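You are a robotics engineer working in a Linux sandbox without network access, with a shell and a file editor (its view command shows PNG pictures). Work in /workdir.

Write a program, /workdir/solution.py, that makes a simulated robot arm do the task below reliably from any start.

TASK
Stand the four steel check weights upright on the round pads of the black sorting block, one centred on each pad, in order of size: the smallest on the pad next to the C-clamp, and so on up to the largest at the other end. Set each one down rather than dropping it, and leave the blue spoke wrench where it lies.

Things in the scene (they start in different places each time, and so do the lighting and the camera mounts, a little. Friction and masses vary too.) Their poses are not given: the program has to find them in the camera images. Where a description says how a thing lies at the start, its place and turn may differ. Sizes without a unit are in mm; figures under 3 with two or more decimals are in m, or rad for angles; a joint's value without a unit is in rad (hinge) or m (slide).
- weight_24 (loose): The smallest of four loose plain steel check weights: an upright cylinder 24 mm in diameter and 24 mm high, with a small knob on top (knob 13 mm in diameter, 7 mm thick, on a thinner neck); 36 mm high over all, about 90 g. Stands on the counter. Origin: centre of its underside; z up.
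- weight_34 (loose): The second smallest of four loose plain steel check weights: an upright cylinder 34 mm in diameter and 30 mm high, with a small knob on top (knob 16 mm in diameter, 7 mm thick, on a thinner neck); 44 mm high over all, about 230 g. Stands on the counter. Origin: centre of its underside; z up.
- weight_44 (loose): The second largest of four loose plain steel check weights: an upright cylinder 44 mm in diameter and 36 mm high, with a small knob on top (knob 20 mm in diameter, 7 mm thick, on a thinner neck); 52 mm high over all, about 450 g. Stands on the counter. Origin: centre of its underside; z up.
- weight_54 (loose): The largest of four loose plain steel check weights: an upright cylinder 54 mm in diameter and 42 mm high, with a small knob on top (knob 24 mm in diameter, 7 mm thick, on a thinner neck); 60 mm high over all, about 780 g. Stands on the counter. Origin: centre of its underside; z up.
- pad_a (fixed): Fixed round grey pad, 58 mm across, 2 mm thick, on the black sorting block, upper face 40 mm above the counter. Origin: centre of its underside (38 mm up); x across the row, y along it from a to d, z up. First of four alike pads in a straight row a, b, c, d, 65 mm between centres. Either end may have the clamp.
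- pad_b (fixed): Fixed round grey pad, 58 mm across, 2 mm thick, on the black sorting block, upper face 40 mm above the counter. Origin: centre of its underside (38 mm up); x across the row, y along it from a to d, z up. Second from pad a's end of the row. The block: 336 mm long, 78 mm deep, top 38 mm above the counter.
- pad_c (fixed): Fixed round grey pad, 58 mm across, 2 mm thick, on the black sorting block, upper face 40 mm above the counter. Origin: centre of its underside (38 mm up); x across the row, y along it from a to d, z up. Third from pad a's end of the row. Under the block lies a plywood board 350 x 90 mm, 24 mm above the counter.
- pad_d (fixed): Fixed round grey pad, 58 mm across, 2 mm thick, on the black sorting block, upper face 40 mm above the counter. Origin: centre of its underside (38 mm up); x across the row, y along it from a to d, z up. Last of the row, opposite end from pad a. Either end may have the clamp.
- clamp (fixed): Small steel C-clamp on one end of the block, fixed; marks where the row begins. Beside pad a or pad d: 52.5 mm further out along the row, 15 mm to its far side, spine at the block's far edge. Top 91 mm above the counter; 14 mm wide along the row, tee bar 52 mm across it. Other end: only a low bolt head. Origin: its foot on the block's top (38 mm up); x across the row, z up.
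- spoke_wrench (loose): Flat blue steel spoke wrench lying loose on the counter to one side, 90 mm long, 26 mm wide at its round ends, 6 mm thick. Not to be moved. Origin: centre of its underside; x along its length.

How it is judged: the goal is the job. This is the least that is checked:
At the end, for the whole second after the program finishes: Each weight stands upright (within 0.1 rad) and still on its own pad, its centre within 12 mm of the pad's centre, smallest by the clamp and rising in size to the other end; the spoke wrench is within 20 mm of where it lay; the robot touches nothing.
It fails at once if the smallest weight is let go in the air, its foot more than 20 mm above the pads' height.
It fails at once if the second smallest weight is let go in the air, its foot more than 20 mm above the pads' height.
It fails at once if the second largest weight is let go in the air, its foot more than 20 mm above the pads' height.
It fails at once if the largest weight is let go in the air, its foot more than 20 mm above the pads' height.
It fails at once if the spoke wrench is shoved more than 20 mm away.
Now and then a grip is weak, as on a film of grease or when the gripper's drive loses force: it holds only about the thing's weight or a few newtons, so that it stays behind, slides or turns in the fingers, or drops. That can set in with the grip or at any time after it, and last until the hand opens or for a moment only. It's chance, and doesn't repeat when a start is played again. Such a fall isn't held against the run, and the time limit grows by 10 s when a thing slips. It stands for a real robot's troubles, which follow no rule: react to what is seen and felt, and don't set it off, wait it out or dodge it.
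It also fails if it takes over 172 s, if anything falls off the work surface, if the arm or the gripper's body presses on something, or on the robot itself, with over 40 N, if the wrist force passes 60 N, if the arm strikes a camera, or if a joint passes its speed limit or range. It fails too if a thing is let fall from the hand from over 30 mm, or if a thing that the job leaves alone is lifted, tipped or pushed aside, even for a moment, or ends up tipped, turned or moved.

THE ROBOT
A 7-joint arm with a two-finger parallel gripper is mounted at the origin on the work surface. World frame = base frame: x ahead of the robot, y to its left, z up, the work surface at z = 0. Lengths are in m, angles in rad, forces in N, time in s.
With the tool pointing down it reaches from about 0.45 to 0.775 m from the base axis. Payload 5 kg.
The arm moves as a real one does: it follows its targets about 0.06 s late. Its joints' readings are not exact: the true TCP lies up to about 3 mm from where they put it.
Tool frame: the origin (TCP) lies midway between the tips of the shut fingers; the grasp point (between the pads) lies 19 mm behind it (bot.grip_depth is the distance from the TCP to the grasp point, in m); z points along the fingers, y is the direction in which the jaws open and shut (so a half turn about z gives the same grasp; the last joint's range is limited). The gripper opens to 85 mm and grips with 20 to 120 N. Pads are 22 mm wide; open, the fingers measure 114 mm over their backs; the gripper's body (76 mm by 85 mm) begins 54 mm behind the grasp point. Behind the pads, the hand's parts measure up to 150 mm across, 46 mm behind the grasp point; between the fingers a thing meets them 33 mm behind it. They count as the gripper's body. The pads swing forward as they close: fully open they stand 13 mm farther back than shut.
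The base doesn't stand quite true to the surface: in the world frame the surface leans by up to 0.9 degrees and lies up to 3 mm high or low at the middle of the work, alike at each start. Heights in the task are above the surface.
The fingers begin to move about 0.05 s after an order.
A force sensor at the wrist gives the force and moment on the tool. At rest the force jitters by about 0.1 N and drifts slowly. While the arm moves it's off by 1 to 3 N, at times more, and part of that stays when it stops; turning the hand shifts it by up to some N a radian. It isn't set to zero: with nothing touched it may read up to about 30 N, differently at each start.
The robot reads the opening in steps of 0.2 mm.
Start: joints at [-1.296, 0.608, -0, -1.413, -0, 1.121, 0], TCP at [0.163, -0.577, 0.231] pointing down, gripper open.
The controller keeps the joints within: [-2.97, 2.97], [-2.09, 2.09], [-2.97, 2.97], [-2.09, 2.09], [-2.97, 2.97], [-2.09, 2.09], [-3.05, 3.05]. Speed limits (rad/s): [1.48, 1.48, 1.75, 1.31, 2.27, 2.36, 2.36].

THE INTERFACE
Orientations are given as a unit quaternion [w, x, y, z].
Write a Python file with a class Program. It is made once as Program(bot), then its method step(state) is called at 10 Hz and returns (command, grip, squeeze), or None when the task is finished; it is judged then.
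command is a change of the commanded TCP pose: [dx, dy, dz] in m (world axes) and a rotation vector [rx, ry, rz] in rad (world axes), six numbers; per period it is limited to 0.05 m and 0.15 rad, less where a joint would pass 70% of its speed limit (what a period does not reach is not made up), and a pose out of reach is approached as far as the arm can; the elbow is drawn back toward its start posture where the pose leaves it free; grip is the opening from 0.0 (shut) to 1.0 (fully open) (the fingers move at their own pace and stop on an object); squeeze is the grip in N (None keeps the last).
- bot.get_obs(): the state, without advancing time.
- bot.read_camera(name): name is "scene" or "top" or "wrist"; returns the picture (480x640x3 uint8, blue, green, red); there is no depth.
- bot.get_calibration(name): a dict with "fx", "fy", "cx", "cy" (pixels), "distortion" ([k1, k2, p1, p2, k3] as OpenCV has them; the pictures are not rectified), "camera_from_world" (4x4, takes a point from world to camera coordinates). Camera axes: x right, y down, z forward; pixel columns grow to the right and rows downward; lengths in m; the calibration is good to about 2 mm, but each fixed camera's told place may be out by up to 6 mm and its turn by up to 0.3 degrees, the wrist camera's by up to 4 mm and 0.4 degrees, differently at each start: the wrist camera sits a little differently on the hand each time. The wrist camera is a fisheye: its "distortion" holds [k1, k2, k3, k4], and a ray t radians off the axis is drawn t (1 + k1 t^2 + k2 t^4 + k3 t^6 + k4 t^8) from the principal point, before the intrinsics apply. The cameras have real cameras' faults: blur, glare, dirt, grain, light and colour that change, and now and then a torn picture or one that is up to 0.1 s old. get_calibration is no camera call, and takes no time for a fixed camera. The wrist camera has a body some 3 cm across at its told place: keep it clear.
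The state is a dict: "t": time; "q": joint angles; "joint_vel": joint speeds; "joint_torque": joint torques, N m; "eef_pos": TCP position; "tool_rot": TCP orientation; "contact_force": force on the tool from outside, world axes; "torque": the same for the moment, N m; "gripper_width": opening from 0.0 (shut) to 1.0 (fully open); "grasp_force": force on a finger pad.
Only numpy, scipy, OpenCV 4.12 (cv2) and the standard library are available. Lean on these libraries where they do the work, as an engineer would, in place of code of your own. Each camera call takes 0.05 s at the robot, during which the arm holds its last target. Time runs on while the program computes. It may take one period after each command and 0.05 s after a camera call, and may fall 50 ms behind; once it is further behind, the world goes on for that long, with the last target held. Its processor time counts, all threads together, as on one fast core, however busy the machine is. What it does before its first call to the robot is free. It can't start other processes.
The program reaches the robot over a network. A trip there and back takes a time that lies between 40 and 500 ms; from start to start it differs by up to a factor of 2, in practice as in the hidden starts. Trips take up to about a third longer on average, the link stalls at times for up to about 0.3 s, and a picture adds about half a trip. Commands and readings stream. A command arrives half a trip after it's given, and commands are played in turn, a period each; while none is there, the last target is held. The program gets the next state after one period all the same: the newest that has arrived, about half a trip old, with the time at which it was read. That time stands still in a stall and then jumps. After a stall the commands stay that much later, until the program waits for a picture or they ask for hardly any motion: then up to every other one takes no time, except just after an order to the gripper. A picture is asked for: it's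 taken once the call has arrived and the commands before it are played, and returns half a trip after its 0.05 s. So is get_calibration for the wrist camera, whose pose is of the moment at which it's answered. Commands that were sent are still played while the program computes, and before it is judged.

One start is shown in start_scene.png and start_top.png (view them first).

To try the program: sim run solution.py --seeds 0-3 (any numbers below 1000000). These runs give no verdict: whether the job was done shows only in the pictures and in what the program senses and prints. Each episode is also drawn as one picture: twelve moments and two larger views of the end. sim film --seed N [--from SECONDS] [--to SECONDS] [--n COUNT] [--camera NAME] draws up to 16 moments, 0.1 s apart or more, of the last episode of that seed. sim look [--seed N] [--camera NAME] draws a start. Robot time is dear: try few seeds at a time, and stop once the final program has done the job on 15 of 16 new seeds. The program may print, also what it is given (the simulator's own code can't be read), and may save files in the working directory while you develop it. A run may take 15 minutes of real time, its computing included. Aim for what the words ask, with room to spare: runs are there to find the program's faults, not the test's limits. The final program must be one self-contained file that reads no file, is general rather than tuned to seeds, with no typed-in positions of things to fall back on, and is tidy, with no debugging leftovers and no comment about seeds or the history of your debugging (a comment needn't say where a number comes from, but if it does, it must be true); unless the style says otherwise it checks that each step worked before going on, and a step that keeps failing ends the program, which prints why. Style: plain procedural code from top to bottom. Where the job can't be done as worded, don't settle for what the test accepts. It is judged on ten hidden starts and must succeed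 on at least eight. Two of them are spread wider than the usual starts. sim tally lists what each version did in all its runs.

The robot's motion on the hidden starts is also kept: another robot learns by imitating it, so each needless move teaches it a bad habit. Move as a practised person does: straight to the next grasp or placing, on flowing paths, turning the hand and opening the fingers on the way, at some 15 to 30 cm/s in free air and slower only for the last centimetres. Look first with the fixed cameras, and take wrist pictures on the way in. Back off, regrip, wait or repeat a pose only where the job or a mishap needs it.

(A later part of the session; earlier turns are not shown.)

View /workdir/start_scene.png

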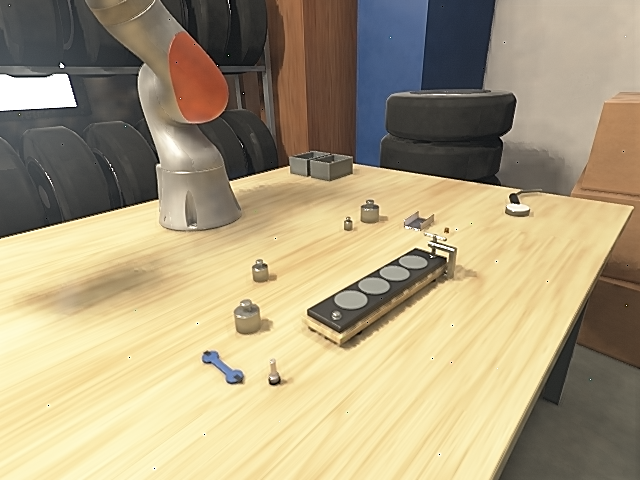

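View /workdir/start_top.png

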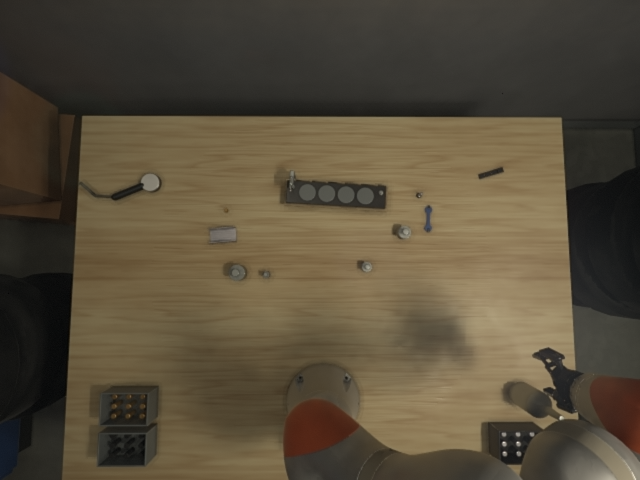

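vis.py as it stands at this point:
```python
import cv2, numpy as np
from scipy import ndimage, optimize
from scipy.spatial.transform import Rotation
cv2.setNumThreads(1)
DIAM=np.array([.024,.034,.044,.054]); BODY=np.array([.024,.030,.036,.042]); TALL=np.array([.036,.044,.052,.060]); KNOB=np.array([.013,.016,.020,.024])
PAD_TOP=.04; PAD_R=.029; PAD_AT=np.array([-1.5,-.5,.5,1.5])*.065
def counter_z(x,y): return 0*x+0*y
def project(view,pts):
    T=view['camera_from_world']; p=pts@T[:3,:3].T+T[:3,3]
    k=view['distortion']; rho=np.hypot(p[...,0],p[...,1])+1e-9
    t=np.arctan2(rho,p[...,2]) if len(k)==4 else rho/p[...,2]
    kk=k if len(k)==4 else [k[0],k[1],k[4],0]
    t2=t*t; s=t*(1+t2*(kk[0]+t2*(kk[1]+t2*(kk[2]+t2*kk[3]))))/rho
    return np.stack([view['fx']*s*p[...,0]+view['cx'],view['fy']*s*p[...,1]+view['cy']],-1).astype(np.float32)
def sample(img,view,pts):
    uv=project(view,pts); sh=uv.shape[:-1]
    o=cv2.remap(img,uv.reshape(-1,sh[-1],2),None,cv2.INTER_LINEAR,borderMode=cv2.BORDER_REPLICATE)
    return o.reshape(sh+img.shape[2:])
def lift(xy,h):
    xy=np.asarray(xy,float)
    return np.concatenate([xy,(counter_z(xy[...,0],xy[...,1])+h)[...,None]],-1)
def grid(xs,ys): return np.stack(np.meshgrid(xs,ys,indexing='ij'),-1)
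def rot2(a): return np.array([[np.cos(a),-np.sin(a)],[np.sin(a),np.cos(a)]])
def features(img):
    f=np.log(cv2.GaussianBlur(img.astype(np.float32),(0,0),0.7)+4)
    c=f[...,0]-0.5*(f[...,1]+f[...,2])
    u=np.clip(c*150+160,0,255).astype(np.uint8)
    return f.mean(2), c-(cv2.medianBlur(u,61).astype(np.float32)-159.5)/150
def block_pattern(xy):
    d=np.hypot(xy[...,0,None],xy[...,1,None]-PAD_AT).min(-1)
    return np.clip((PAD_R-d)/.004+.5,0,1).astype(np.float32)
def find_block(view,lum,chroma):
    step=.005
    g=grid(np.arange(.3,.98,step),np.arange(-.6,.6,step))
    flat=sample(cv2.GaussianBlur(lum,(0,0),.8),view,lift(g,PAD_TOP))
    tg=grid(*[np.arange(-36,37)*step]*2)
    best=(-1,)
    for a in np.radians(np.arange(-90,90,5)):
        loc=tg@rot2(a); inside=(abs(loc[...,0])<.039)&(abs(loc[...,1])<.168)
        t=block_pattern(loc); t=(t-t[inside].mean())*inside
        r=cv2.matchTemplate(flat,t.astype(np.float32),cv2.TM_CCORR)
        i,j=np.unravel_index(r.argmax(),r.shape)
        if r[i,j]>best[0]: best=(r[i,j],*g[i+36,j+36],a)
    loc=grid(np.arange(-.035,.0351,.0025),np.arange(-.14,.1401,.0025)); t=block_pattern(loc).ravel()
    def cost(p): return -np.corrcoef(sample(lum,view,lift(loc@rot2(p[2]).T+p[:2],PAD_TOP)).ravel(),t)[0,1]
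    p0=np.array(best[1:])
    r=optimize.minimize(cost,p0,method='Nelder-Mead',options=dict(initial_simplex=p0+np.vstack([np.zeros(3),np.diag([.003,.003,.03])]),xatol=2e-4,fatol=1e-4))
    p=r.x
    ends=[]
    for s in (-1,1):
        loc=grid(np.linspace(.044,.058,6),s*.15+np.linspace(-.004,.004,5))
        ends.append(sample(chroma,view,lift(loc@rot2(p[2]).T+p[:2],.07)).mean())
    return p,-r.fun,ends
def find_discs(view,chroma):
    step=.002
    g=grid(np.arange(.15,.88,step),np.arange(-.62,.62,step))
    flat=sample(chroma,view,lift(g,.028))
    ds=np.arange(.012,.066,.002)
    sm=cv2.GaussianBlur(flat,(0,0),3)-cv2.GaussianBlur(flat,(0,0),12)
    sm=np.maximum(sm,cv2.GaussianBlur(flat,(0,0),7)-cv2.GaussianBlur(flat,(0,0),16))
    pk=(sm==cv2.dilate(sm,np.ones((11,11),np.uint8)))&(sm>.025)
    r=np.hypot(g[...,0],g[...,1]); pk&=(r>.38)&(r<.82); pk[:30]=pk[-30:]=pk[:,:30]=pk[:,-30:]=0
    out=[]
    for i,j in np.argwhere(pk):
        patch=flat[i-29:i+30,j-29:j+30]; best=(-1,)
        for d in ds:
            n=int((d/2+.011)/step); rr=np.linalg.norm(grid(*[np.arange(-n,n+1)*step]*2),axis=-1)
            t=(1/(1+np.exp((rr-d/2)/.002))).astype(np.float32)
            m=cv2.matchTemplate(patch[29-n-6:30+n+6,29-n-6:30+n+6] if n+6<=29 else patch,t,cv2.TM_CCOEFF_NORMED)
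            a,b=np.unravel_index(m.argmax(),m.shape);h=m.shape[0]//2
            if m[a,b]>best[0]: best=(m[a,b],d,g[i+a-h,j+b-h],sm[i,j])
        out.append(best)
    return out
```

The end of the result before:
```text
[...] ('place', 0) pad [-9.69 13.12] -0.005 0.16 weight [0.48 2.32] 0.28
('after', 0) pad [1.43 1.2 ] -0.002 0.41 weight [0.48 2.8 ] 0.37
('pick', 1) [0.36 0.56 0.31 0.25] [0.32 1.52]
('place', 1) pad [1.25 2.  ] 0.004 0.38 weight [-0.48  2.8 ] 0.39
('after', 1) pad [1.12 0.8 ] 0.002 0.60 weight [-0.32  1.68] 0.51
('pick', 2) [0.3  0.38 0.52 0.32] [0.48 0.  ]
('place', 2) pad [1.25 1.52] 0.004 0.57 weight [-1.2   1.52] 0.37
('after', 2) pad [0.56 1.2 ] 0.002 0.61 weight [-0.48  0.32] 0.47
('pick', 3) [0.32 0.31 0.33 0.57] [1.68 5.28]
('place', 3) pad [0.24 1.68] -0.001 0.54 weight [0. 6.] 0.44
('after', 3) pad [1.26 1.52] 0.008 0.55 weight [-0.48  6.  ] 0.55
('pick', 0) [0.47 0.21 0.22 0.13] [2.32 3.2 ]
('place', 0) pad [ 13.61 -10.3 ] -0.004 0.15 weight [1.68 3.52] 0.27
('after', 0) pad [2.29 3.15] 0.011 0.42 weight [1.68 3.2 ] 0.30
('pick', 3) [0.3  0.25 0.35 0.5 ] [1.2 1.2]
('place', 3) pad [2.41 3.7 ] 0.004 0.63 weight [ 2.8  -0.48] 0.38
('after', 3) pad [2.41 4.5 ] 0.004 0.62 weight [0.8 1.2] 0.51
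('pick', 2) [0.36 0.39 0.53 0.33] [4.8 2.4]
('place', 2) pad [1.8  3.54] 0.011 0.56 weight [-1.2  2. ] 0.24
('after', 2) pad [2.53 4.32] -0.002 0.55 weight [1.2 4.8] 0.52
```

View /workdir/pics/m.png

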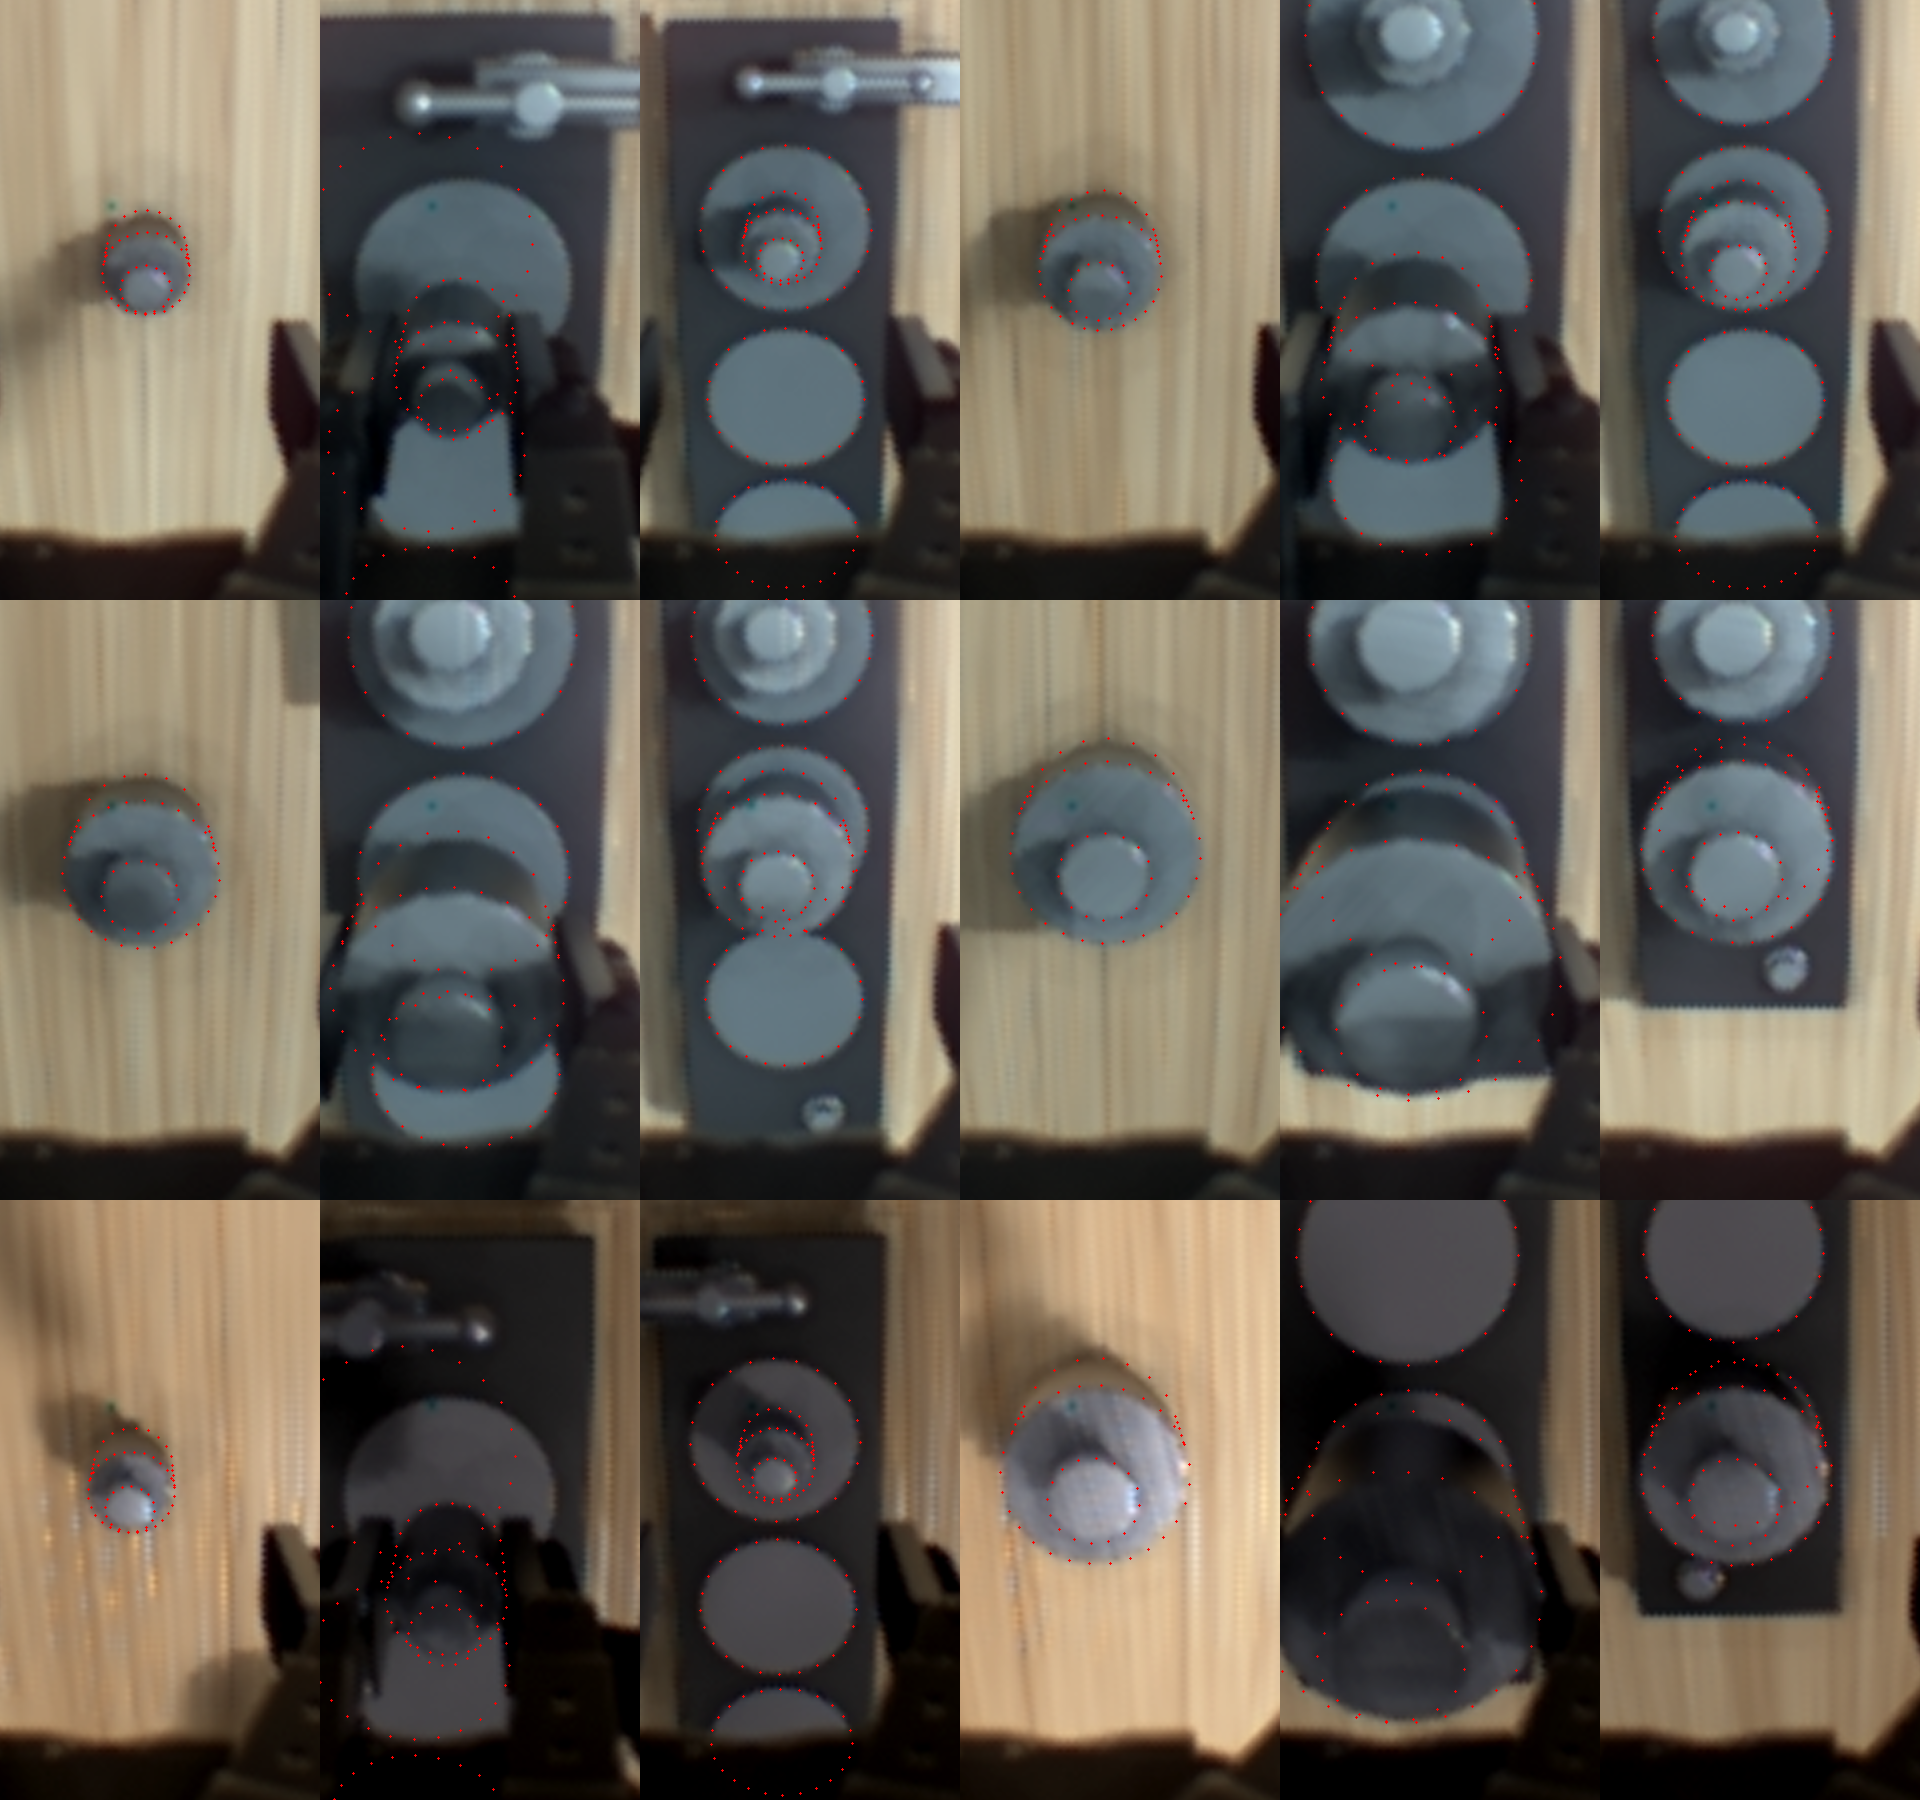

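```bash
cd /workdir; cat > solution.py <<'E'
"""Stand four check weights on the pads of the sorting block, the smallest next to the clamp.

The fixed cameras find the block and the weights. Each weight is then measured with the wrist
camera on the way in, gripped by its body, carried over its pad, lined up with the pad in one more
wrist picture and lowered until the pad is felt. A weight that slips out is looked for and fetched again.

Functions that move the arm are generators that yield one command per period. A pose is
[x, y, z, yaw] with the tool pointing down. Weights are numbered 0 to 3 by size, pads from the clamp.
"""
from types import SimpleNamespace

import cv2
import numpy as np
from scipy import ndimage, optimize
from scipy.spatial.transform import Rotation

cv2.setNumThreads(1)

# The weights.
DIAMETER = np.array([0.024, 0.034, 0.044, 0.054])
BODY_TOP = np.array([0.024, 0.030, 0.036, 0.042])
KNOB_DIAMETER = np.array([0.013, 0.016, 0.020, 0.024])
KNOB_TOP = np.array([0.036, 0.044, 0.052, 0.060])
GRIP_HEIGHT = np.array([0.006, 0.007, 0.009, 0.015])   # TCP above the foot

# The block, in its own frame: x across the row and away from the robot, y along the row.
PAD_Y = np.array([-1.5, -0.5, 0.5, 1.5]) * 0.065
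PAD_RADIUS, PAD_TOP = 0.029, 0.040
BLOCK_HALF, BLOCK_TOP = np.array([0.039, 0.168]), 0.038
BOARD_HALF = np.array([0.045, 0.175])
CLAMP_Y, CLAMP_TOP = 0.150, 0.091
CLUTTER_TOP = 0.045                                    # assumed for whatever else lies about

# The robot.
PERIOD = 0.1
FULL_OPENING = 0.085
SQUEEZE = 20.0              # a harder grip presses the weight into the counter as the pads swing
FINGER_ROOM = 0.012         # on each side of a weight
SHOULDER_HEIGHT, UPPER_ARM, FOREARM, WRIST_TO_TCP = 0.36, 0.42, 0.40, 0.30
NEAREST_TRANSIT = 0.44      # from the base axis
JOINT_SPEED = 0.6 * np.array([1.48, 1.48, 1.31, 2.27])  # base, shoulder, elbow, wrist
WRIST_TURN_RANGE = 2.85
SPEED, ACCELERATION = 0.27, 0.6
CREEP_LEAD = 0.0008         # the arm is stiff: a target this far into the pad presses with some 20 N

GOOD_FIT = 0.30             # edge score from which a weight counts as seen
CENTRED = 0.007
TRIES = 5
UP = np.array([0.0, 0.0, 1.0])


class GiveUp(Exception):
    """A step keeps failing."""


# ---------------------------------------------------------------- geometry

def above(xy, height):
    """Points at a height above the counter, whose lean against the base was measured by touch."""
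    xy = np.asarray(xy, float)
    z = -0.0023 + xy @ [0.0042, 0.001] + height
    return np.concatenate([xy, z[..., None]], -1)


def grid(*axes):
    return np.stack(np.meshgrid(*axes, indexing="ij"), -1)


def turn(angle):
    return np.array([[np.cos(angle), -np.sin(angle)], [np.sin(angle), np.cos(angle)]])


def wrap(angle):
    return (angle + np.pi) % (2 * np.pi) - np.pi


def from_block(block, xy):
    return np.asarray(xy) @ turn(block[2]).T + block[:2]


def pad_centre(cell, k):
    return from_block(cell.block, [0.0, -cell.clamp_side * PAD_Y[k]])


def support_height(cell, xy):
    """Height above the counter of what a weight at xy stands on."""
    local = (xy - cell.block[:2]) @ turn(cell.block[2])
    return np.where((np.abs(local) < BLOCK_HALF).all(-1), PAD_TOP, 0.0)


def tool_matrix(pose):
    matrix = np.diag([1.0, -1.0, -1.0, 1.0])
    matrix[:2, :2] = turn(pose[3]) @ matrix[:2, :2]
    matrix[:3, 3] = pose[:3]
    return matrix


def measured_matrix(state):
    matrix = np.eye(4)
    matrix[:3, :3] = Rotation.from_quat(state["tool_rot"], scalar_first=True).as_matrix()
    matrix[:3, 3] = state["eef_pos"]
    return matrix


# ---------------------------------------------------------------- pictures

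def make_view(picture, calibration):
    """A picture as log brightness and log blueness (steel is bluer than wood), with their gradients."""
    smooth = cv2.GaussianBlur(cv2.medianBlur(picture, 3).astype(np.float32), (0, 0), 0.7)
    blue, green, red = cv2.split(np.log(smooth + 8))
    bright, blueness = (blue + green + red) / 3, blue - (green + red) / 2
    edges = cv2.merge([cv2.Sobel(channel, cv2.CV_32F, dx, 1 - dx, scale=1 / 8)
                       for channel in (bright, 2 * blueness) for dx in (1, 0)])
    eye = np.linalg.inv(calibration["camera_from_world"])[:3, 3]
    return dict(calibration, bright=bright, blueness=blueness, edges=edges, eye=eye)


def project(view, points):
    """Pixels of a 2-D array of world points; as OpenCV's models, but fast enough for dense searches."""
    pose, k = view["camera_from_world"].astype(np.float32), view["distortion"].tolist()
    x, y, z = np.moveaxis(points.astype(np.float32) @ pose[:3, :3].T + pose[:3, 3], -1, 0)
    off_axis = np.sqrt(x * x + y * y) + 1e-9
    if len(k) == 4:
        t = np.arctan2(off_axis, z)
    else:
        t, k = off_axis / z, [k[0], k[1], k[4], 0.0]
    t2 = t * t
    scale = t * (1 + t2 * (k[0] + t2 * (k[1] + t2 * (k[2] + t2 * k[3])))) / off_axis
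    return np.stack([view["fx"] * scale * x + view["cx"], view["fy"] * scale * y + view["cy"]], -1).astype(np.float32)


def sample(image, view, points):
    return cv2.remap(image, project(view, points), None, cv2.INTER_LINEAR, borderMode=cv2.BORDER_REPLICATE)


def edge_score(view, points, tangents, shares):
    """How well each row of outline points lies on edges that run its way: 0 for chance, 1 at best."""
    pixels = project(view, points)
    way = project(view, points + 0.001 * tangents) - pixels
    tx, ty = np.moveaxis(way / (np.linalg.norm(way, axis=-1, keepdims=True) + 1e-9), -1, 0)
    bx, by, cx, cy = cv2.split(cv2.remap(view["edges"], pixels, None, cv2.INTER_LINEAR))
    across = np.hypot(bx * ty - by * tx, cx * ty - cy * tx)
    along = np.hypot(bx * tx + by * ty, cx * tx + cy * ty)
    return ((across - along) / (across + along + 0.03) * shares).sum(1) / (shares.sum(1) + 1e-9)


def weight_outline(view, k, feet, axes=UP):
    """Rims and flanks of weight k for each foot and axis: points, tangents and how visible they are."""
    feet, axes = (a[:, None].astype(np.float32) for a in np.broadcast_arrays(feet, axes))
    to_eye = view["eye"].astype(np.float32) - feet
    rise = (to_eye * axes).sum(-1, keepdims=True)
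    aside = np.linalg.norm(to_eye - rise * axes, axis=-1, keepdims=True) + 1e-9
    u = (to_eye - rise * axes) / aside
    v = np.cross(axes, u)
    radius, body = float(DIAMETER[k]) / 2, float(BODY_TOP[k])
    points, tangents, shares = [], [], []
    for r, height, count, facing in ((radius, body, 28, 1), (radius, 0.0, 20, -1),
                                     (float(KNOB_DIAMETER[k]) / 2, float(KNOB_TOP[k]), 16, 1)):
        angle = np.linspace(0, 2 * np.pi, count, endpoint=False, dtype=np.float32)[:, None]
        points.append(feet + height * axes + r * (np.cos(angle) * u + np.sin(angle) * v))
        tangents.append(np.cos(angle) * v - np.sin(angle) * u)
        shares.append((facing * (rise - height) > 0) | (aside * np.cos(angle) > r))
    cos = np.minimum(radius / aside, 1)
    sin = np.sqrt(1 - cos * cos)
    heights = np.linspace(0.15, 0.85, 5, dtype=np.float32)[:, None] * body
    for side in (-1, 1):
        points.append(feet + heights * axes + radius * (cos * u + side * sin * v))
        tangents.append(axes.repeat(5, 1))
        shares.append((sin * aside / np.linalg.norm(to_eye, axis=-1, keepdims=True)).repeat(5, 1))
    return np.concatenate(points, 1), np.concatenate(tangents, 1), np.concatenate(shares, 1)[..., 0]


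def weight_score(view, k, feet, axes=UP):
    return edge_score(view, *weight_outline(view, k, feet, axes))


def search(score, centre, span, step, rounds=3):
    """Coarse-to-fine grid search; returns the best parameters and their score."""
    centre, span, step = (np.array(a, float) for a in np.broadcast_arrays(centre, span, step))
    for _ in range(rounds):
        counts = np.round(span / step)
        trials = centre + step * grid(*[np.arange(-n, n + 1) for n in counts]).reshape(-1, len(centre))
        scores = score(trials)
        centre, span, step = trials[scores.argmax()], step * (counts > 0), step / 2.5
    return centre, scores.max()


def fit_standing(cell, view, k, xy, span, step=0.002, rounds=3):
    """Place and score of weight k standing within span of xy."""
    return search(lambda p: weight_score(view, k, above(p, support_height(cell, p))), xy, span, step, rounds)


def fit_block(cell, view, k, foot):
    """The block's pose from the rims and edges round pad k that the weight held at foot leaves in sight."""
    angle = np.linspace(0, 2 * np.pi, 40, endpoint=False)
    ring = np.c_[np.cos(angle), np.sin(angle)]
    parts = [(PAD_RADIUS * ring + [0, y], ring @ turn(np.pi / 2), PAD_TOP) for y in PAD_Y]
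    for side in (-1, 1):
        parts.append((np.linspace([side, -1], [side, 1], 30) * BLOCK_HALF, np.tile([0, 1], (30, 1)), BLOCK_TOP))
        parts.append((np.linspace([-1, side], [1, side], 8) * BLOCK_HALF, np.tile([1, 0], (8, 1)), BLOCK_TOP))
    points = np.vstack([above(from_block(cell.block, xy), height) for xy, _, height in parts])
    tangents = np.vstack([np.c_[way @ turn(cell.block[2]).T, np.zeros(len(way))] for _, way, _ in parts])
    at_foot_level = view["eye"] + (points - view["eye"]) * (foot[2] - view["eye"][2]) / (points[:, 2:] - view["eye"][2])
    ahead = (at_foot_level - foot)[:, :2] @ turn(cell.pose[3])[:, 0]
    keep = (ahead > DIAMETER[k] / 2) & (np.linalg.norm(points[:, :2] - pad_centre(cell, k), axis=1) < 0.11)

    def score(shifts):
        moved = points[keep] + np.c_[shifts, np.zeros(len(shifts))][:, None]
        return edge_score(view, moved, tangents[keep], np.ones(moved.shape[:2]))

    shift, fit = search(score, [0, 0], 0.018, 0.0015)
    return cell.block + np.r_[shift, 0], fit


# ---------------------------------------------------------------- survey with the fixed cameras

def pad_pattern(xy):
    distance = np.hypot(xy[..., :1], xy[..., 1:] - PAD_Y).min(-1)
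    return np.clip((PAD_RADIUS - distance) / 0.004 + 0.5, 0, 1)


def find_block(top):
    """Pose [x, y, angle] of the row of four pale pads on black, and its correlation with the picture."""
    step, half = 0.005, 36
    floor = grid(np.arange(0.25, 1.0, step), np.arange(-0.62, 0.62, step))
    plan = sample(cv2.GaussianBlur(top["bright"], (0, 0), 0.8), top, above(floor, PAD_TOP))
    window = grid(*[np.arange(-half, half + 1) * step] * 2)
    found = []
    for angle in np.radians(np.arange(-90, 90, 5)):
        local = window @ turn(angle)
        inside, pattern = (np.abs(local) < BLOCK_HALF).all(-1), pad_pattern(local)
        template = ((pattern - pattern[inside].mean()) * inside).astype(np.float32)
        _, best, _, (j, i) = cv2.minMaxLoc(cv2.matchTemplate(plan, template, cv2.TM_CCORR))
        found.append((best, *floor[i + half, j + half], angle))
    start = np.array(max(found)[1:])
    local = grid(np.arange(-14, 15), np.arange(-56, 57)) * 0.0025
    pattern = pad_pattern(local).ravel()

    def misfit(block):
        seen = sample(top["bright"], top, above(from_block(block, local), PAD_TOP))
        return -np.corrcoef(seen.ravel(), pattern)[0, 1]

    simplex = start + np.vstack([np.zeros(3), np.diag([0.003, 0.003, 0.03])])
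    result = optimize.minimize(misfit, start, method="Nelder-Mead", options=dict(initial_simplex=simplex, xatol=2e-4))
    return result.x, -result.fun


def unlike_wood(top):
    """Blueness in excess of the surrounding counter's."""
    coarse = np.clip(top["blueness"] * 150 + 160, 0, 255).astype(np.uint8)
    return top["blueness"] - (cv2.medianBlur(coarse, 61).astype(np.float32) - 159.5) / 150


def find_clamp(top, steel, block):
    """The end (+1 or -1 along the block's y) where the spine juts out over the far edge, and by what margin."""
    ends = [grid(np.linspace(0.044, 0.058, 6), side * CLAMP_Y + np.linspace(-0.004, 0.004, 5)) for side in (1, -1)]
    plus, minus = (sample(steel, top, above(from_block(block, end), 0.07)).mean() for end in ends)
    return (1 if plus > minus else -1), abs(plus - minus)


def find_discs(plan, floor, block):
    """Round steel spots within reach: places, and for each size their correlation and contrast."""
    match, contrast = [], []
    for diameter in DIAMETER:
        half = round((diameter / 2 + 0.011) / 0.002)
        radius = np.linalg.norm(grid(*[np.arange(-half, half + 1) * 0.002] * 2), axis=-1)
        disc = (1 / (1 + np.exp((radius - diameter / 2) / 0.002))).astype(np.float32)
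        padded = np.pad(plan, half)
        match.append(cv2.matchTemplate(padded, disc, cv2.TM_CCOEFF_NORMED))
        contrast.append(cv2.matchTemplate(padded, disc, cv2.TM_CCOEFF) / (disc.var() * disc.size))
    match, contrast = np.array(match), np.array(contrast)
    best = np.where(contrast > 0.06, match, 0).max(0)
    reach = np.linalg.norm(floor, axis=-1)
    on_block = (np.abs((floor - block[:2]) @ turn(block[2])) < BOARD_HALF).all(-1)
    peaks = (best == ndimage.maximum_filter(best, 21)) & (best > 0.65) & (reach > 0.36) & (reach < 0.8) & ~on_block
    i, j = np.nonzero(peaks)
    order = np.argsort(-best[i, j])[:7]
    i, j = i[order], j[order]
    return floor[i, j], match[:, i, j], contrast[:, i, j]


def survey(cell):
    """Find the block, the clamp's end, the spots that may be weights and the clutter to keep clear of."""
    bot = cell.bot
    for _ in range(TRIES):
        top = make_view(bot.read_camera("top"), bot.get_calibration("top"))
        steel = unlike_wood(top)
        cell.block, fit = find_block(top)
        cell.clamp_side, margin = find_clamp(top, steel, cell.block)
        floor = grid(np.arange(0.1, 0.86, 0.002), np.arange(-0.66, 0.66, 0.002))
        plan = sample(steel, top, above(floor, 0.028))
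        cell.spots, match, contrast = find_discs(plan, floor, cell.block)
        if fit > 0.6 and margin > 0.04 and len(cell.spots) >= 4:
            break
    else:
        raise GiveUp("the top camera does not show the block, its clamp and four weights")
    scene = make_view(bot.read_camera("scene"), bot.get_calibration("scene"))
    side_fit = [[fit_standing(cell, scene, k, xy, 0.021, 0.003, 2)[1] for xy in cell.spots] for k in range(4)]
    usual = np.median(contrast[match.argmax(0), np.arange(len(cell.spots))][:4])
    cell.votes = 2 * match + side_fit - 0.4 * np.abs(np.log(np.maximum(contrast, 0.01) / usual))
    cell.done = np.zeros(4, bool)
    assign_spots(cell)
    solid = ndimage.binary_opening(np.abs(plan) > 0.4 * usual, iterations=2)
    clutter = floor[::2, ::2][solid[::2, ::2]]
    apart = np.linalg.norm(clutter[:, None] - cell.places, axis=-1) - DIAMETER / 2
    cell.clutter = clutter[apart.min(1) > 0.008]


def assign_spots(cell, first=0):
    """Share the spots out among the weights from number first on."""
    _, chosen = optimize.linear_sum_assignment(cell.votes[first:], maximize=True)
    cell.spot_of[first:], cell.places[first:] = chosen, cell.spots[chosen]


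# ---------------------------------------------------------------- clearance

def obstacles(cell, without=None):
    """Points [x, y, height] on everything but weight number `without`."""
    board = grid(np.linspace(-1, 1, 10), np.linspace(-1, 1, 36)).reshape(-1, 2) * BOARD_HALF
    clamp = grid(np.linspace(-0.015, 0.065, 9), cell.clamp_side * CLAMP_Y + np.array([-0.008, 0.008])).reshape(-1, 2)
    parts = [(cell.clutter, CLUTTER_TOP), (from_block(cell.block, board), PAD_TOP),
             (from_block(cell.block, clamp), CLAMP_TOP)]
    angle = np.linspace(0, 2 * np.pi, 16, endpoint=False)
    ring = np.c_[np.cos(angle), np.sin(angle)] / 2
    for k, xy in enumerate(cell.places):
        if k != without:
            base = support_height(cell, xy)
            parts.append((xy + DIAMETER[k] * ring, base + BODY_TOP[k]))
            parts.append((xy + KNOB_DIAMETER[k] * ring, base + KNOB_TOP[k]))
    return np.vstack([np.c_[xy, np.full(len(xy), height)] for xy, height in parts])


def hand_boxes(opening):
    """Fingertips, finger links and body: half size across and along the jaws, and height above the TCP."""
    return [(0.012, opening / 2 + 0.015, 0.0), (0.020, opening / 2 + 0.032, 0.035), (0.043, 0.075, 0.060)]


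def box_gaps(pose, box, points):
    local = np.abs((points[:, :2] - pose[:2]) @ turn(pose[3]))
    return np.linalg.norm(np.maximum(local - box[:2], 0), axis=1)


def wrist_turn(xy, yaw):
    return np.arctan2(xy[1], xy[0]) - yaw


def placing_yaw(cell):
    """Jaws across the row, wrist camera towards the clamp."""
    return cell.block[2] + cell.clamp_side * np.pi / 2


def grasp_yaw(cell, k):
    """The yaw that leaves the hand room round weight k and needs the least turning."""
    xy, points = cell.places[k], obstacles(cell, k)
    height = support_height(cell, xy) + GRIP_HEIGHT[k]
    options = []
    for yaw in placing_yaw(cell) + np.radians(np.arange(-180, 181, 6)):
        if abs(wrist_turn(xy, yaw)) < WRIST_TURN_RANGE - 0.15:
            gap = min(box_gaps([*xy, 0, yaw], box, points[points[:, 2] > height + box[2] - 0.006]).min(initial=0.016)
                      for box in hand_boxes(DIAMETER[k] + 2 * FINGER_ROOM))
            turning = abs(yaw - cell.pose[3]) + 1.2 * abs(yaw - placing_yaw(cell))
            options.append((gap - 0.002 * turning, yaw))
    return max(options)[1]


def crossing(start, goal):
    """Poses along the straight line from start to goal, bowed outward where it comes too near the base."""
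    share = np.linspace(0, 1, 41)
    poses = start + share[:, None] * (goal - start)
    radius = np.linalg.norm(poses[:, :2], axis=1)
    least = np.minimum(NEAREST_TRANSIT, radius[0] + share * (radius[-1] - radius[0]))
    if (radius < least - 1e-6).any():
        bulge = (radius[0] + share * (radius[-1] - radius[0])) - radius
        radius_wanted = radius + bulge * ((least - radius) / (bulge + 1e-9)).max()
        poses[:, :2] *= (radius_wanted / radius)[:, None]
    return poses


def route(cell, goal, load=None, hang=0.0):
    """Poses up, over and down to goal, just high enough for the hand and for a load that hangs below it."""
    poses, points = crossing(cell.pose, goal), obstacles(cell, load)
    boxes = hand_boxes(cell.opening if load is None else DIAMETER[load])
    height = 0.0
    for pose in poses:
        for box in boxes:
            near = box_gaps(pose, box, points) < 0.012
            height = max(height, points[near, 2].max(initial=0.0) - box[2] + 0.022)
        if load is not None:
            near = np.linalg.norm(points[:, :2] - pose[:2], axis=1) < DIAMETER[load] / 2 + 0.012
            height = max(height, points[near, 2].max(initial=0.0) + hang + 0.008)
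    poses[:, 2] = np.linspace(max(height, cell.pose[2]), max(height, goal[2]), len(poses))
    return np.vstack([poses, goal])


# ---------------------------------------------------------------- motion

def command(cell, pose):
    """Send one period's command and take the state that comes back."""
    change = pose - cell.pose
    cell.pose = np.array(pose)
    cell.state = yield [*change[:3], 0.0, 0.0, change[3]], min(cell.opening / FULL_OPENING, 1.0), SQUEEZE


def hold(cell, periods):
    for _ in range(periods):
        yield from command(cell, cell.pose)


def joint_angles(poses):
    """Base, shoulder, elbow and last joint with the elbow up."""
    radius, rise = np.linalg.norm(poses[:, :2], axis=1), poses[:, 2] + WRIST_TO_TCP - SHOULDER_HEIGHT
    cosine = (radius ** 2 + rise ** 2 - UPPER_ARM ** 2 - FOREARM ** 2) / (2 * UPPER_ARM * FOREARM)
    elbow = np.arccos(np.clip(cosine, -1, 1))
    shoulder = np.arctan2(radius, rise) - np.arctan2(FOREARM * np.sin(elbow), UPPER_ARM + FOREARM * np.cos(elbow))
    base = np.arctan2(poses[:, 1], poses[:, 0])
    return np.c_[base, shoulder, elbow, base - poses[:, 3]]


def trajectory(waypoints, speed, rounding):
    """One pose per period through the waypoints, with rounded corners and within the joints' speeds."""
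    metric, step = np.array([1, 1, 1, 0.1]), 0.001
    way = np.r_[0, np.cumsum(np.linalg.norm(np.diff(waypoints, axis=0) * metric, axis=1))]
    stations = np.linspace(0, way[-1], int(way[-1] / step) + 3)
    path = np.stack([np.interp(stations, way, column) for column in waypoints.T], 1)
    pad = round(4 * rounding / step)
    path = np.pad(path, ((pad, pad), (0, 0)), "reflect", reflect_type="odd")
    path = ndimage.gaussian_filter1d(path, rounding / step, axis=0)[pad:-pad]
    legs = np.diff(path, axis=0) * metric
    length = np.linalg.norm(legs, axis=1) + 1e-9
    bend = np.linalg.norm(np.gradient(legs / length[:, None], axis=0), axis=1) / length
    joint_time = (np.abs(np.diff(joint_angles(path), axis=0)) / JOINT_SPEED).max(1)
    limit = np.min([np.full(len(legs), speed), length / (joint_time + 1e-9), np.sqrt(2 * ACCELERATION / (bend + 1e-9))], 0)
    squared, gain = np.r_[0, limit[1:], 0] ** 2, 2 * ACCELERATION * np.r_[0, np.cumsum(length)]
    squared = np.minimum.accumulate(squared - gain) + gain
    squared = np.minimum.accumulate((squared + gain)[::-1])[::-1] - gain
    pace = np.sqrt(np.maximum(squared, 1e-10))
    times = np.r_[0, np.cumsum(2 * length / (pace[1:] + pace[:-1]))]
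    ticks = np.linspace(0, times[-1], int(times[-1] / PERIOD) + 2)
    poses = np.stack([np.interp(ticks, times, column) for column in path.T], 1)
    return (np.vstack([poses[1:], poses[-1]]) + poses) / 2


def move(cell, waypoints, speed=SPEED, rounding=0.018, alarm=None):
    """Follow the waypoints. If alarm() turns true on the way, brake and return False."""
    for pose in trajectory(np.vstack([cell.pose, waypoints]), speed, rounding):
        stride = pose - cell.pose
        yield from command(cell, pose)
        if alarm is not None and alarm():
            yield from command(cell, cell.pose + stride * [0.5, 0.5, 0.5 * (stride[2] > 0), 0.5])
            return False
    return True


def wrist_view(cell, settle=1):
    """Take a wrist picture once the arm has come to rest."""
    yield from hold(cell, settle)
    picture = cell.bot.read_camera("wrist")
    cell.state = cell.bot.get_obs()
    if np.linalg.norm(cell.state["eef_pos"] - cell.pose[:3]) > 0.004 and np.abs(cell.state["joint_vel"]).max() < 0.01:
        cell.pose[:3] = cell.state["eef_pos"]
    pose = cell.camera_from_tool @ np.linalg.inv(tool_matrix(cell.pose))
    return make_view(picture, dict(cell.wrist_calibration, camera_from_world=pose))


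def gap(cell):
    return cell.state["gripper_width"] * FULL_OPENING


def push(cell):
    return cell.state["contact_force"][2]


# ---------------------------------------------------------------- the steps of the job

def approach(cell, k):
    """Go over weight k with the fingers ready and measure it. Returns whether it is there."""
    xy = cell.places[k]
    goal = np.r_[above(xy, support_height(cell, xy) + KNOB_TOP[k] + 0.025), grasp_yaw(cell, k)]
    cell.opening = DIAMETER[k] + 2 * FINGER_ROOM
    yield from move(cell, route(cell, goal))
    for _ in range(2):
        view = yield from wrist_view(cell)
        fits = [fit_standing(cell, view, size, xy, 0.02) for size in range(4)]
        size = int(np.argmax([fit for _, fit in fits]))
        print("approach", k, np.round([f for _, f in fits], 2), np.round((fits[k][0] - xy) * 1e3, 1), cell.state["t"])  # DEV
        if fits[k][1] > GOOD_FIT and fits[k][1] > fits[size][1] - 0.04:
            cell.places[k] = fits[k][0]
            return True
    if cell.spot_of[k] >= 0:
        cell.votes[k, cell.spot_of[k]] -= 1
        if fits[size][1] > GOOD_FIT:
            cell.votes[size, cell.spot_of[k]] += 1
        assign_spots(cell, k)
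    return False


def grasp(cell, k):
    """Close on weight k. Returns where the wrist camera sees its foot in the tool frame, or None."""
    xy = cell.places[k]
    foot = above(xy, support_height(cell, xy))
    goal = np.r_[foot + GRIP_HEIGHT[k] * UP, cell.pose[3]]
    free = push(cell)
    via = np.r_[xy, foot[2] + KNOB_TOP[k] + 0.005, goal[3]]
    if not (yield from move(cell, [via, goal], 0.14, 0.006, lambda: push(cell) - free > 12)):
        return None
    cell.opening = 0.0
    view = yield from wrist_view(cell, settle=3)
    for _ in range(10):
        if cell.state["grasp_force"] > 3:
            break
        yield from hold(cell, 1)
    if abs(gap(cell) - DIAMETER[k] + 0.001) > 0.003:
        return None
    xy, fit = fit_standing(cell, view, k, xy, 0.007, 0.001)
    print("grasp", k, "%.2f" % fit, np.round((xy - foot[:2]) @ turn(goal[3]) * 1e3, 1), "%.1f" % (gap(cell) * 1e3), cell.state["t"])  # DEV
    return (np.linalg.inv(tool_matrix(cell.pose)) @ np.r_[xy, foot[2], 1])[:3]


def carry(cell, k):
    """Carry weight k over its pad. Returns how far it may hang below the TCP, or None if it is lost."""
    hang = BODY_TOP[k]
    for _ in range(2):
        width = gap(cell)
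        goal = np.r_[above(pad_centre(cell, k), PAD_TOP + hang + 0.004), placing_yaw(cell)]
        if (yield from move(cell, route(cell, goal, k, hang), alarm=lambda: slipped(cell, k, width))):
            return hang
        yield from hold(cell, 3)
        if gap(cell) < KNOB_DIAMETER[k] - 0.005:
            break
        hang = KNOB_TOP[k]
    return None


def slipped(cell, k, width):
    """Whether the fingers have closed further; until they do, note where the weight is."""
    if gap(cell) < width - 0.003:
        return True
    cell.places[k] = cell.state["eef_pos"][:2]
    return False


def fit_held(cell, view, k, held, hang):
    """The held weight's foot and tilt in the world, allowing for its having slid or turned in the fingers."""
    tool = tool_matrix(cell.pose)

    def place(trials):
        slide, tilt = trials.T
        axes = np.c_[np.sin(tilt), 0 * tilt, -np.cos(tilt)]
        pivot = BODY_TOP[k] - 0.008
        feet = held + np.outer(slide - pivot, UP) - pivot * axes
        return feet @ tool[:3, :3].T + tool[:3, 3], axes @ tool[:3, :3].T

    most = hang - held[2]
    best, fit = search(lambda p: weight_score(view, k, *place(p)) - 0.1 * np.abs(p[:, 1]),
                       [most / 2 - 0.001, 0], [most / 2 + 0.001, 0], [0.001, 0.05])
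    print("   held slide %.1f tilt %.2f fit %.2f" % (best[0] * 1e3, best[1], fit))  # DEV
    return place(best[None])[0][0], fit


def set_down(cell, k, held, hang):
    """Line weight k up with its pad and lower it until the pad is felt. Returns whether it was."""
    width = gap(cell)
    for _ in range(3):
        view = yield from wrist_view(cell)
        if slipped(cell, k, width):
            return False
        foot, _ = fit_held(cell, view, k, held, hang)
        block, fit = fit_block(cell, view, k, foot)
        print("block", k, "%.2f" % fit, np.round((block - cell.block)[:2] * 1e3, 1), cell.state["t"])  # DEV
        if fit > GOOD_FIT:
            cell.block = block
            break
    pad = above(pad_centre(cell, k), PAD_TOP)
    goal = cell.pose + np.r_[pad - foot, 0]
    goal[2] = max(goal[2], pad[2] + held[2]) + 0.0015
    free = push(cell)
    via = np.r_[goal[:2], (goal[2] + cell.pose[2]) / 2, goal[3]]
    yield from move(cell, [via, goal], 0.07, 0.004, lambda: slipped(cell, k, width) or push(cell) - free > 6)
    lowest, resting = max(goal[2] - 0.009, pad[2] + held[2] - 0.003), free + 4
    while not slipped(cell, k, width):
        height = cell.state["eef_pos"][2]
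        if push(cell) > resting + 2 or height < lowest:
            print("   touch at %.1f above nominal, force %.1f" % ((height - pad[2] - held[2]) * 1e3, push(cell) - free), cell.state["t"])  # DEV
            cell.opening = DIAMETER[k] + 2 * FINGER_ROOM
            yield from command(cell, np.r_[cell.pose[:2], height, cell.pose[3]])
            yield from hold(cell, 2)
            cell.places[k] = pad[:2]
            return height >= lowest
        if height < goal[2] + 0.0003:
            resting = min(resting, push(cell))
        target = min(cell.pose[2], max(cell.pose[2] - 0.0003, height - CREEP_LEAD))
        yield from command(cell, np.r_[cell.pose[:2], target, cell.pose[3]])
    return False


def look_for(cell, k):
    """Find weight k again round where it was last known to be."""
    cell.opening = DIAMETER[k] + 2 * FINGER_ROOM
    cell.spot_of[k] = -1
    xy = cell.places[k].copy()
    yield from move(cell, route(cell, np.r_[above(xy, support_height(cell, xy) + 0.1), cell.pose[3]]))
    view = yield from wrist_view(cell)
    found, fit = fit_standing(cell, view, k, xy, 0.06, 0.0025)
    print("look_for", k, "%.2f" % fit, np.round((found - xy) * 1e3, 1), cell.state["t"])  # DEV
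    if fit < GOOD_FIT:
        raise GiveUp(f"weight {k} is not to be found standing")
    cell.places[k] = found


def place_weight(cell, k):
    for _ in range(TRIES):
        if not (yield from approach(cell, k)):
            continue
        held = yield from grasp(cell, k)
        if held is not None:
            hang = yield from carry(cell, k)
            if hang is not None and (yield from set_down(cell, k, held, hang)):
                return
        print(f"weight {k} was not held or not set down; looking for it")
        yield from look_for(cell, k)
        if np.linalg.norm(cell.places[k] - pad_centre(cell, k)) < CENTRED:
            return
    raise GiveUp(f"weight {k} could not be placed in {TRIES} tries")


def inspect(cell):
    """Lift clear and return the weights that are not seen standing in the middle of their pads."""
    yield from move(cell, [np.r_[cell.pose[:2], PAD_TOP + KNOB_TOP[3] + 0.04, cell.pose[3]]])
    view = yield from wrist_view(cell)
    for k in range(4):
        xy, fit = fit_standing(cell, view, k, pad_centre(cell, k), 0.016)
        print("inspect", k, "%.2f" % fit, np.round((xy - pad_centre(cell, k)) * 1e3, 1))  # DEV
    return []


def job(bot, state):
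    tool = measured_matrix(state)
    calibration = bot.get_calibration("wrist")
    cell = SimpleNamespace(bot=bot, state=state, opening=FULL_OPENING, wrist_calibration=calibration,
                           pose=np.r_[tool[:3, 3], np.arctan2(tool[1, 0], tool[0, 0])],
                           camera_from_tool=calibration["camera_from_world"] @ tool,
                           places=np.zeros((4, 2)), spot_of=np.zeros(4, int))
    try:
        survey(cell)
        for k in range(4):
            yield from place_weight(cell, k)
        yield from inspect(cell)
    except GiveUp as reason:
        print("stopped:", reason)


class Program:
    def __init__(self, bot):
        self.bot, self.steps = bot, None

    def step(self, state):
        try:
            if self.steps is None:
                self.steps = job(self.bot, state)
                return next(self.steps)
            return self.steps.send(state)
        except StopIteration:
            return None
E
cat > rec.py <<'E'

import pickle as _p, os as _os, traceback as _tb
_Inner=Program
class _Bot:
    def __init__(s,b): s.b=b; s.pics=[]; s.log=[]; s.cal={}
    def __getattr__(s,n): return getattr(s.b,n)
    def get_calibration(s,n):
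        c=s.b.get_calibration(n); s.cal[n]=c; return c
    def read_camera(s,n):
        im=s.b.read_camera(n); s.pics.append((n,im,s.b.get_obs(),len(s.log))); return im
class Program:
    def __init__(s,bot):
        s.b=_Bot(bot); s.p=_Inner(s.b); s.id=None
    def save(s): _p.dump((s.b.log,s.b.pics,s.b.cal),open('data/r_%s.pkl'%s.id,'wb'))
    def step(s,st):
        if s.id is None:
            s.id='%04d'%(abs(st['contact_force'][0]*1e4)%1e4); print('ID',s.id)
        n=len(s.b.pics)
        try: r=s.p.step(st)
        except Exception: print(_tb.format_exc()); r=None
        s.b.log.append((st,r))
        if r is None or n!=len(s.b.pics): s.save()
        return r
E
cat > t3.py <<'E'
import pickle,glob,time
from solution import *
np.set_printoptions(precision=2,suppress=True,linewidth=200)
class B:
    def __init__(s,d): s.d=d
    def read_camera(s,n): return s.d[n][0]
    def get_calibration(s,n): return s.d[n+'_cal']
for f in sorted(glob.glob('data/p0*'),key=lambda f:int(f.split('_')[1])):
    c=SimpleNamespace(bot=B(pickle.load(open(f,'rb'))),places=np.zeros((4,2)),spot_of=np.zeros(4,int));t=time.time()
    survey(c);t=time.time()-t
    m=[]
    for k in range(4):
        v=c.votes.copy();v[k,c.spot_of[k]]=-9;r,cc=optimize.linear_sum_assignment(v,maximize=True);m.append(c.votes[range(4),c.spot_of].sum()-v[r,cc].sum())
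    c.pose=np.array([0,0,0,placing_yaw(c)])
    print(f,'%.2f'%t,c.clamp_side,c.places.ravel(),np.array(m),len(c.clutter),np.array([grasp_yaw(c,k)-placing_yaw(c) for k in range(4)]))
E
python3 t3.py
```

```text
data/p0_0_900.pkl 1.27 1 [ 0.46 -0.09  0.57 -0.11  0.53  0.11  0.33  0.31] [0.58 0.66 0.58 0.58] 2475 [ 0.   -1.26  0.    0.  ]
data/p0_1_1324.pkl 1.08 1 [ 0.48 -0.03  0.55 -0.32  0.44  0.05  0.43  0.23] [0.39 0.6  0.52 0.52] 2406 [ 0.   -0.63  0.    0.  ]
data/p0_2_1323.pkl 1.08 1 [ 0.43 -0.04  0.48  0.05  0.5  -0.24  0.5   0.35] [0.47 0.72 0.62 0.62] 2344 [ 0.   -1.05  0.1  -0.73]
data/p0_3_1328.pkl 1.00 -1 [ 0.49 -0.08  0.45 -0.2   0.45 -0.02  0.35  0.24] [0.49 0.64 0.46 0.46] 2313 [0.1 0.  0.  0. ]
data/p0_4_1327.pkl 1.04 -1 [ 0.53 -0.2   0.42  0.26  0.43 -0.36  0.45  0.1 ] [0.58 0.66 0.68 0.71] 2461 [0.   0.   0.42 0.73]
data/p0_5_2409.pkl 0.87 -1 [ 0.4  -0.16  0.42  0.33  0.48  0.01  0.55  0.17] [0.53 0.5  0.56 0.6 ] 2490 [0. 0. 0. 0.]
data/p0_6_2478.pkl 0.93 1 [ 0.47  0.07  0.53  0.28  0.53 -0.33  0.41 -0.18] [0.4  0.47 0.69 0.69] 2421 [-1.05  0.    0.    0.  ]
data/p0_7_2481.pkl 0.81 1 [ 0.52 -0.02  0.41  0.1   0.42  0.25  0.33 -0.27] [0.42 0.64 0.59 0.59] 2380 [0. 0. 0. 0.]
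data/p0_8_2484.pkl 0.95 1 [ 0.5  -0.15  0.52  0.21  0.43 -0.13  0.4   0.26] [0.49 0.61 0.61 0.61] 2309 [0.52 0.31 0.1  0.  ]
data/p0_9_3487.pkl 0.97 -1 [ 0.46 -0.17  0.48 -0.02  0.46  0.27  0.51  0.05] [0.4  0.52 0.5  0.5 ] 2321 [ 0.    0.    0.   -0.94]
data/p0_10_3490.pkl 0.99 -1 [ 0.49 -0.05  0.35  0.25  0.33 -0.37  0.43  0.07] [0.59 0.59 0.63 0.7 ] 2427 [0. 0. 0. 0.]
Traceback (most recent call last):
  File "/workdir/t3.py", line 10, in <module>
    survey(c);t=time.time()-t
    ~~~~~~^^^
  File "/workdir/solution.py", line 296, in survey
    raise GiveUp("the top camera does not show the block, its clamp and four weights")
solution.GiveUp: the top camera does not show the block, its clamp and four weights
```

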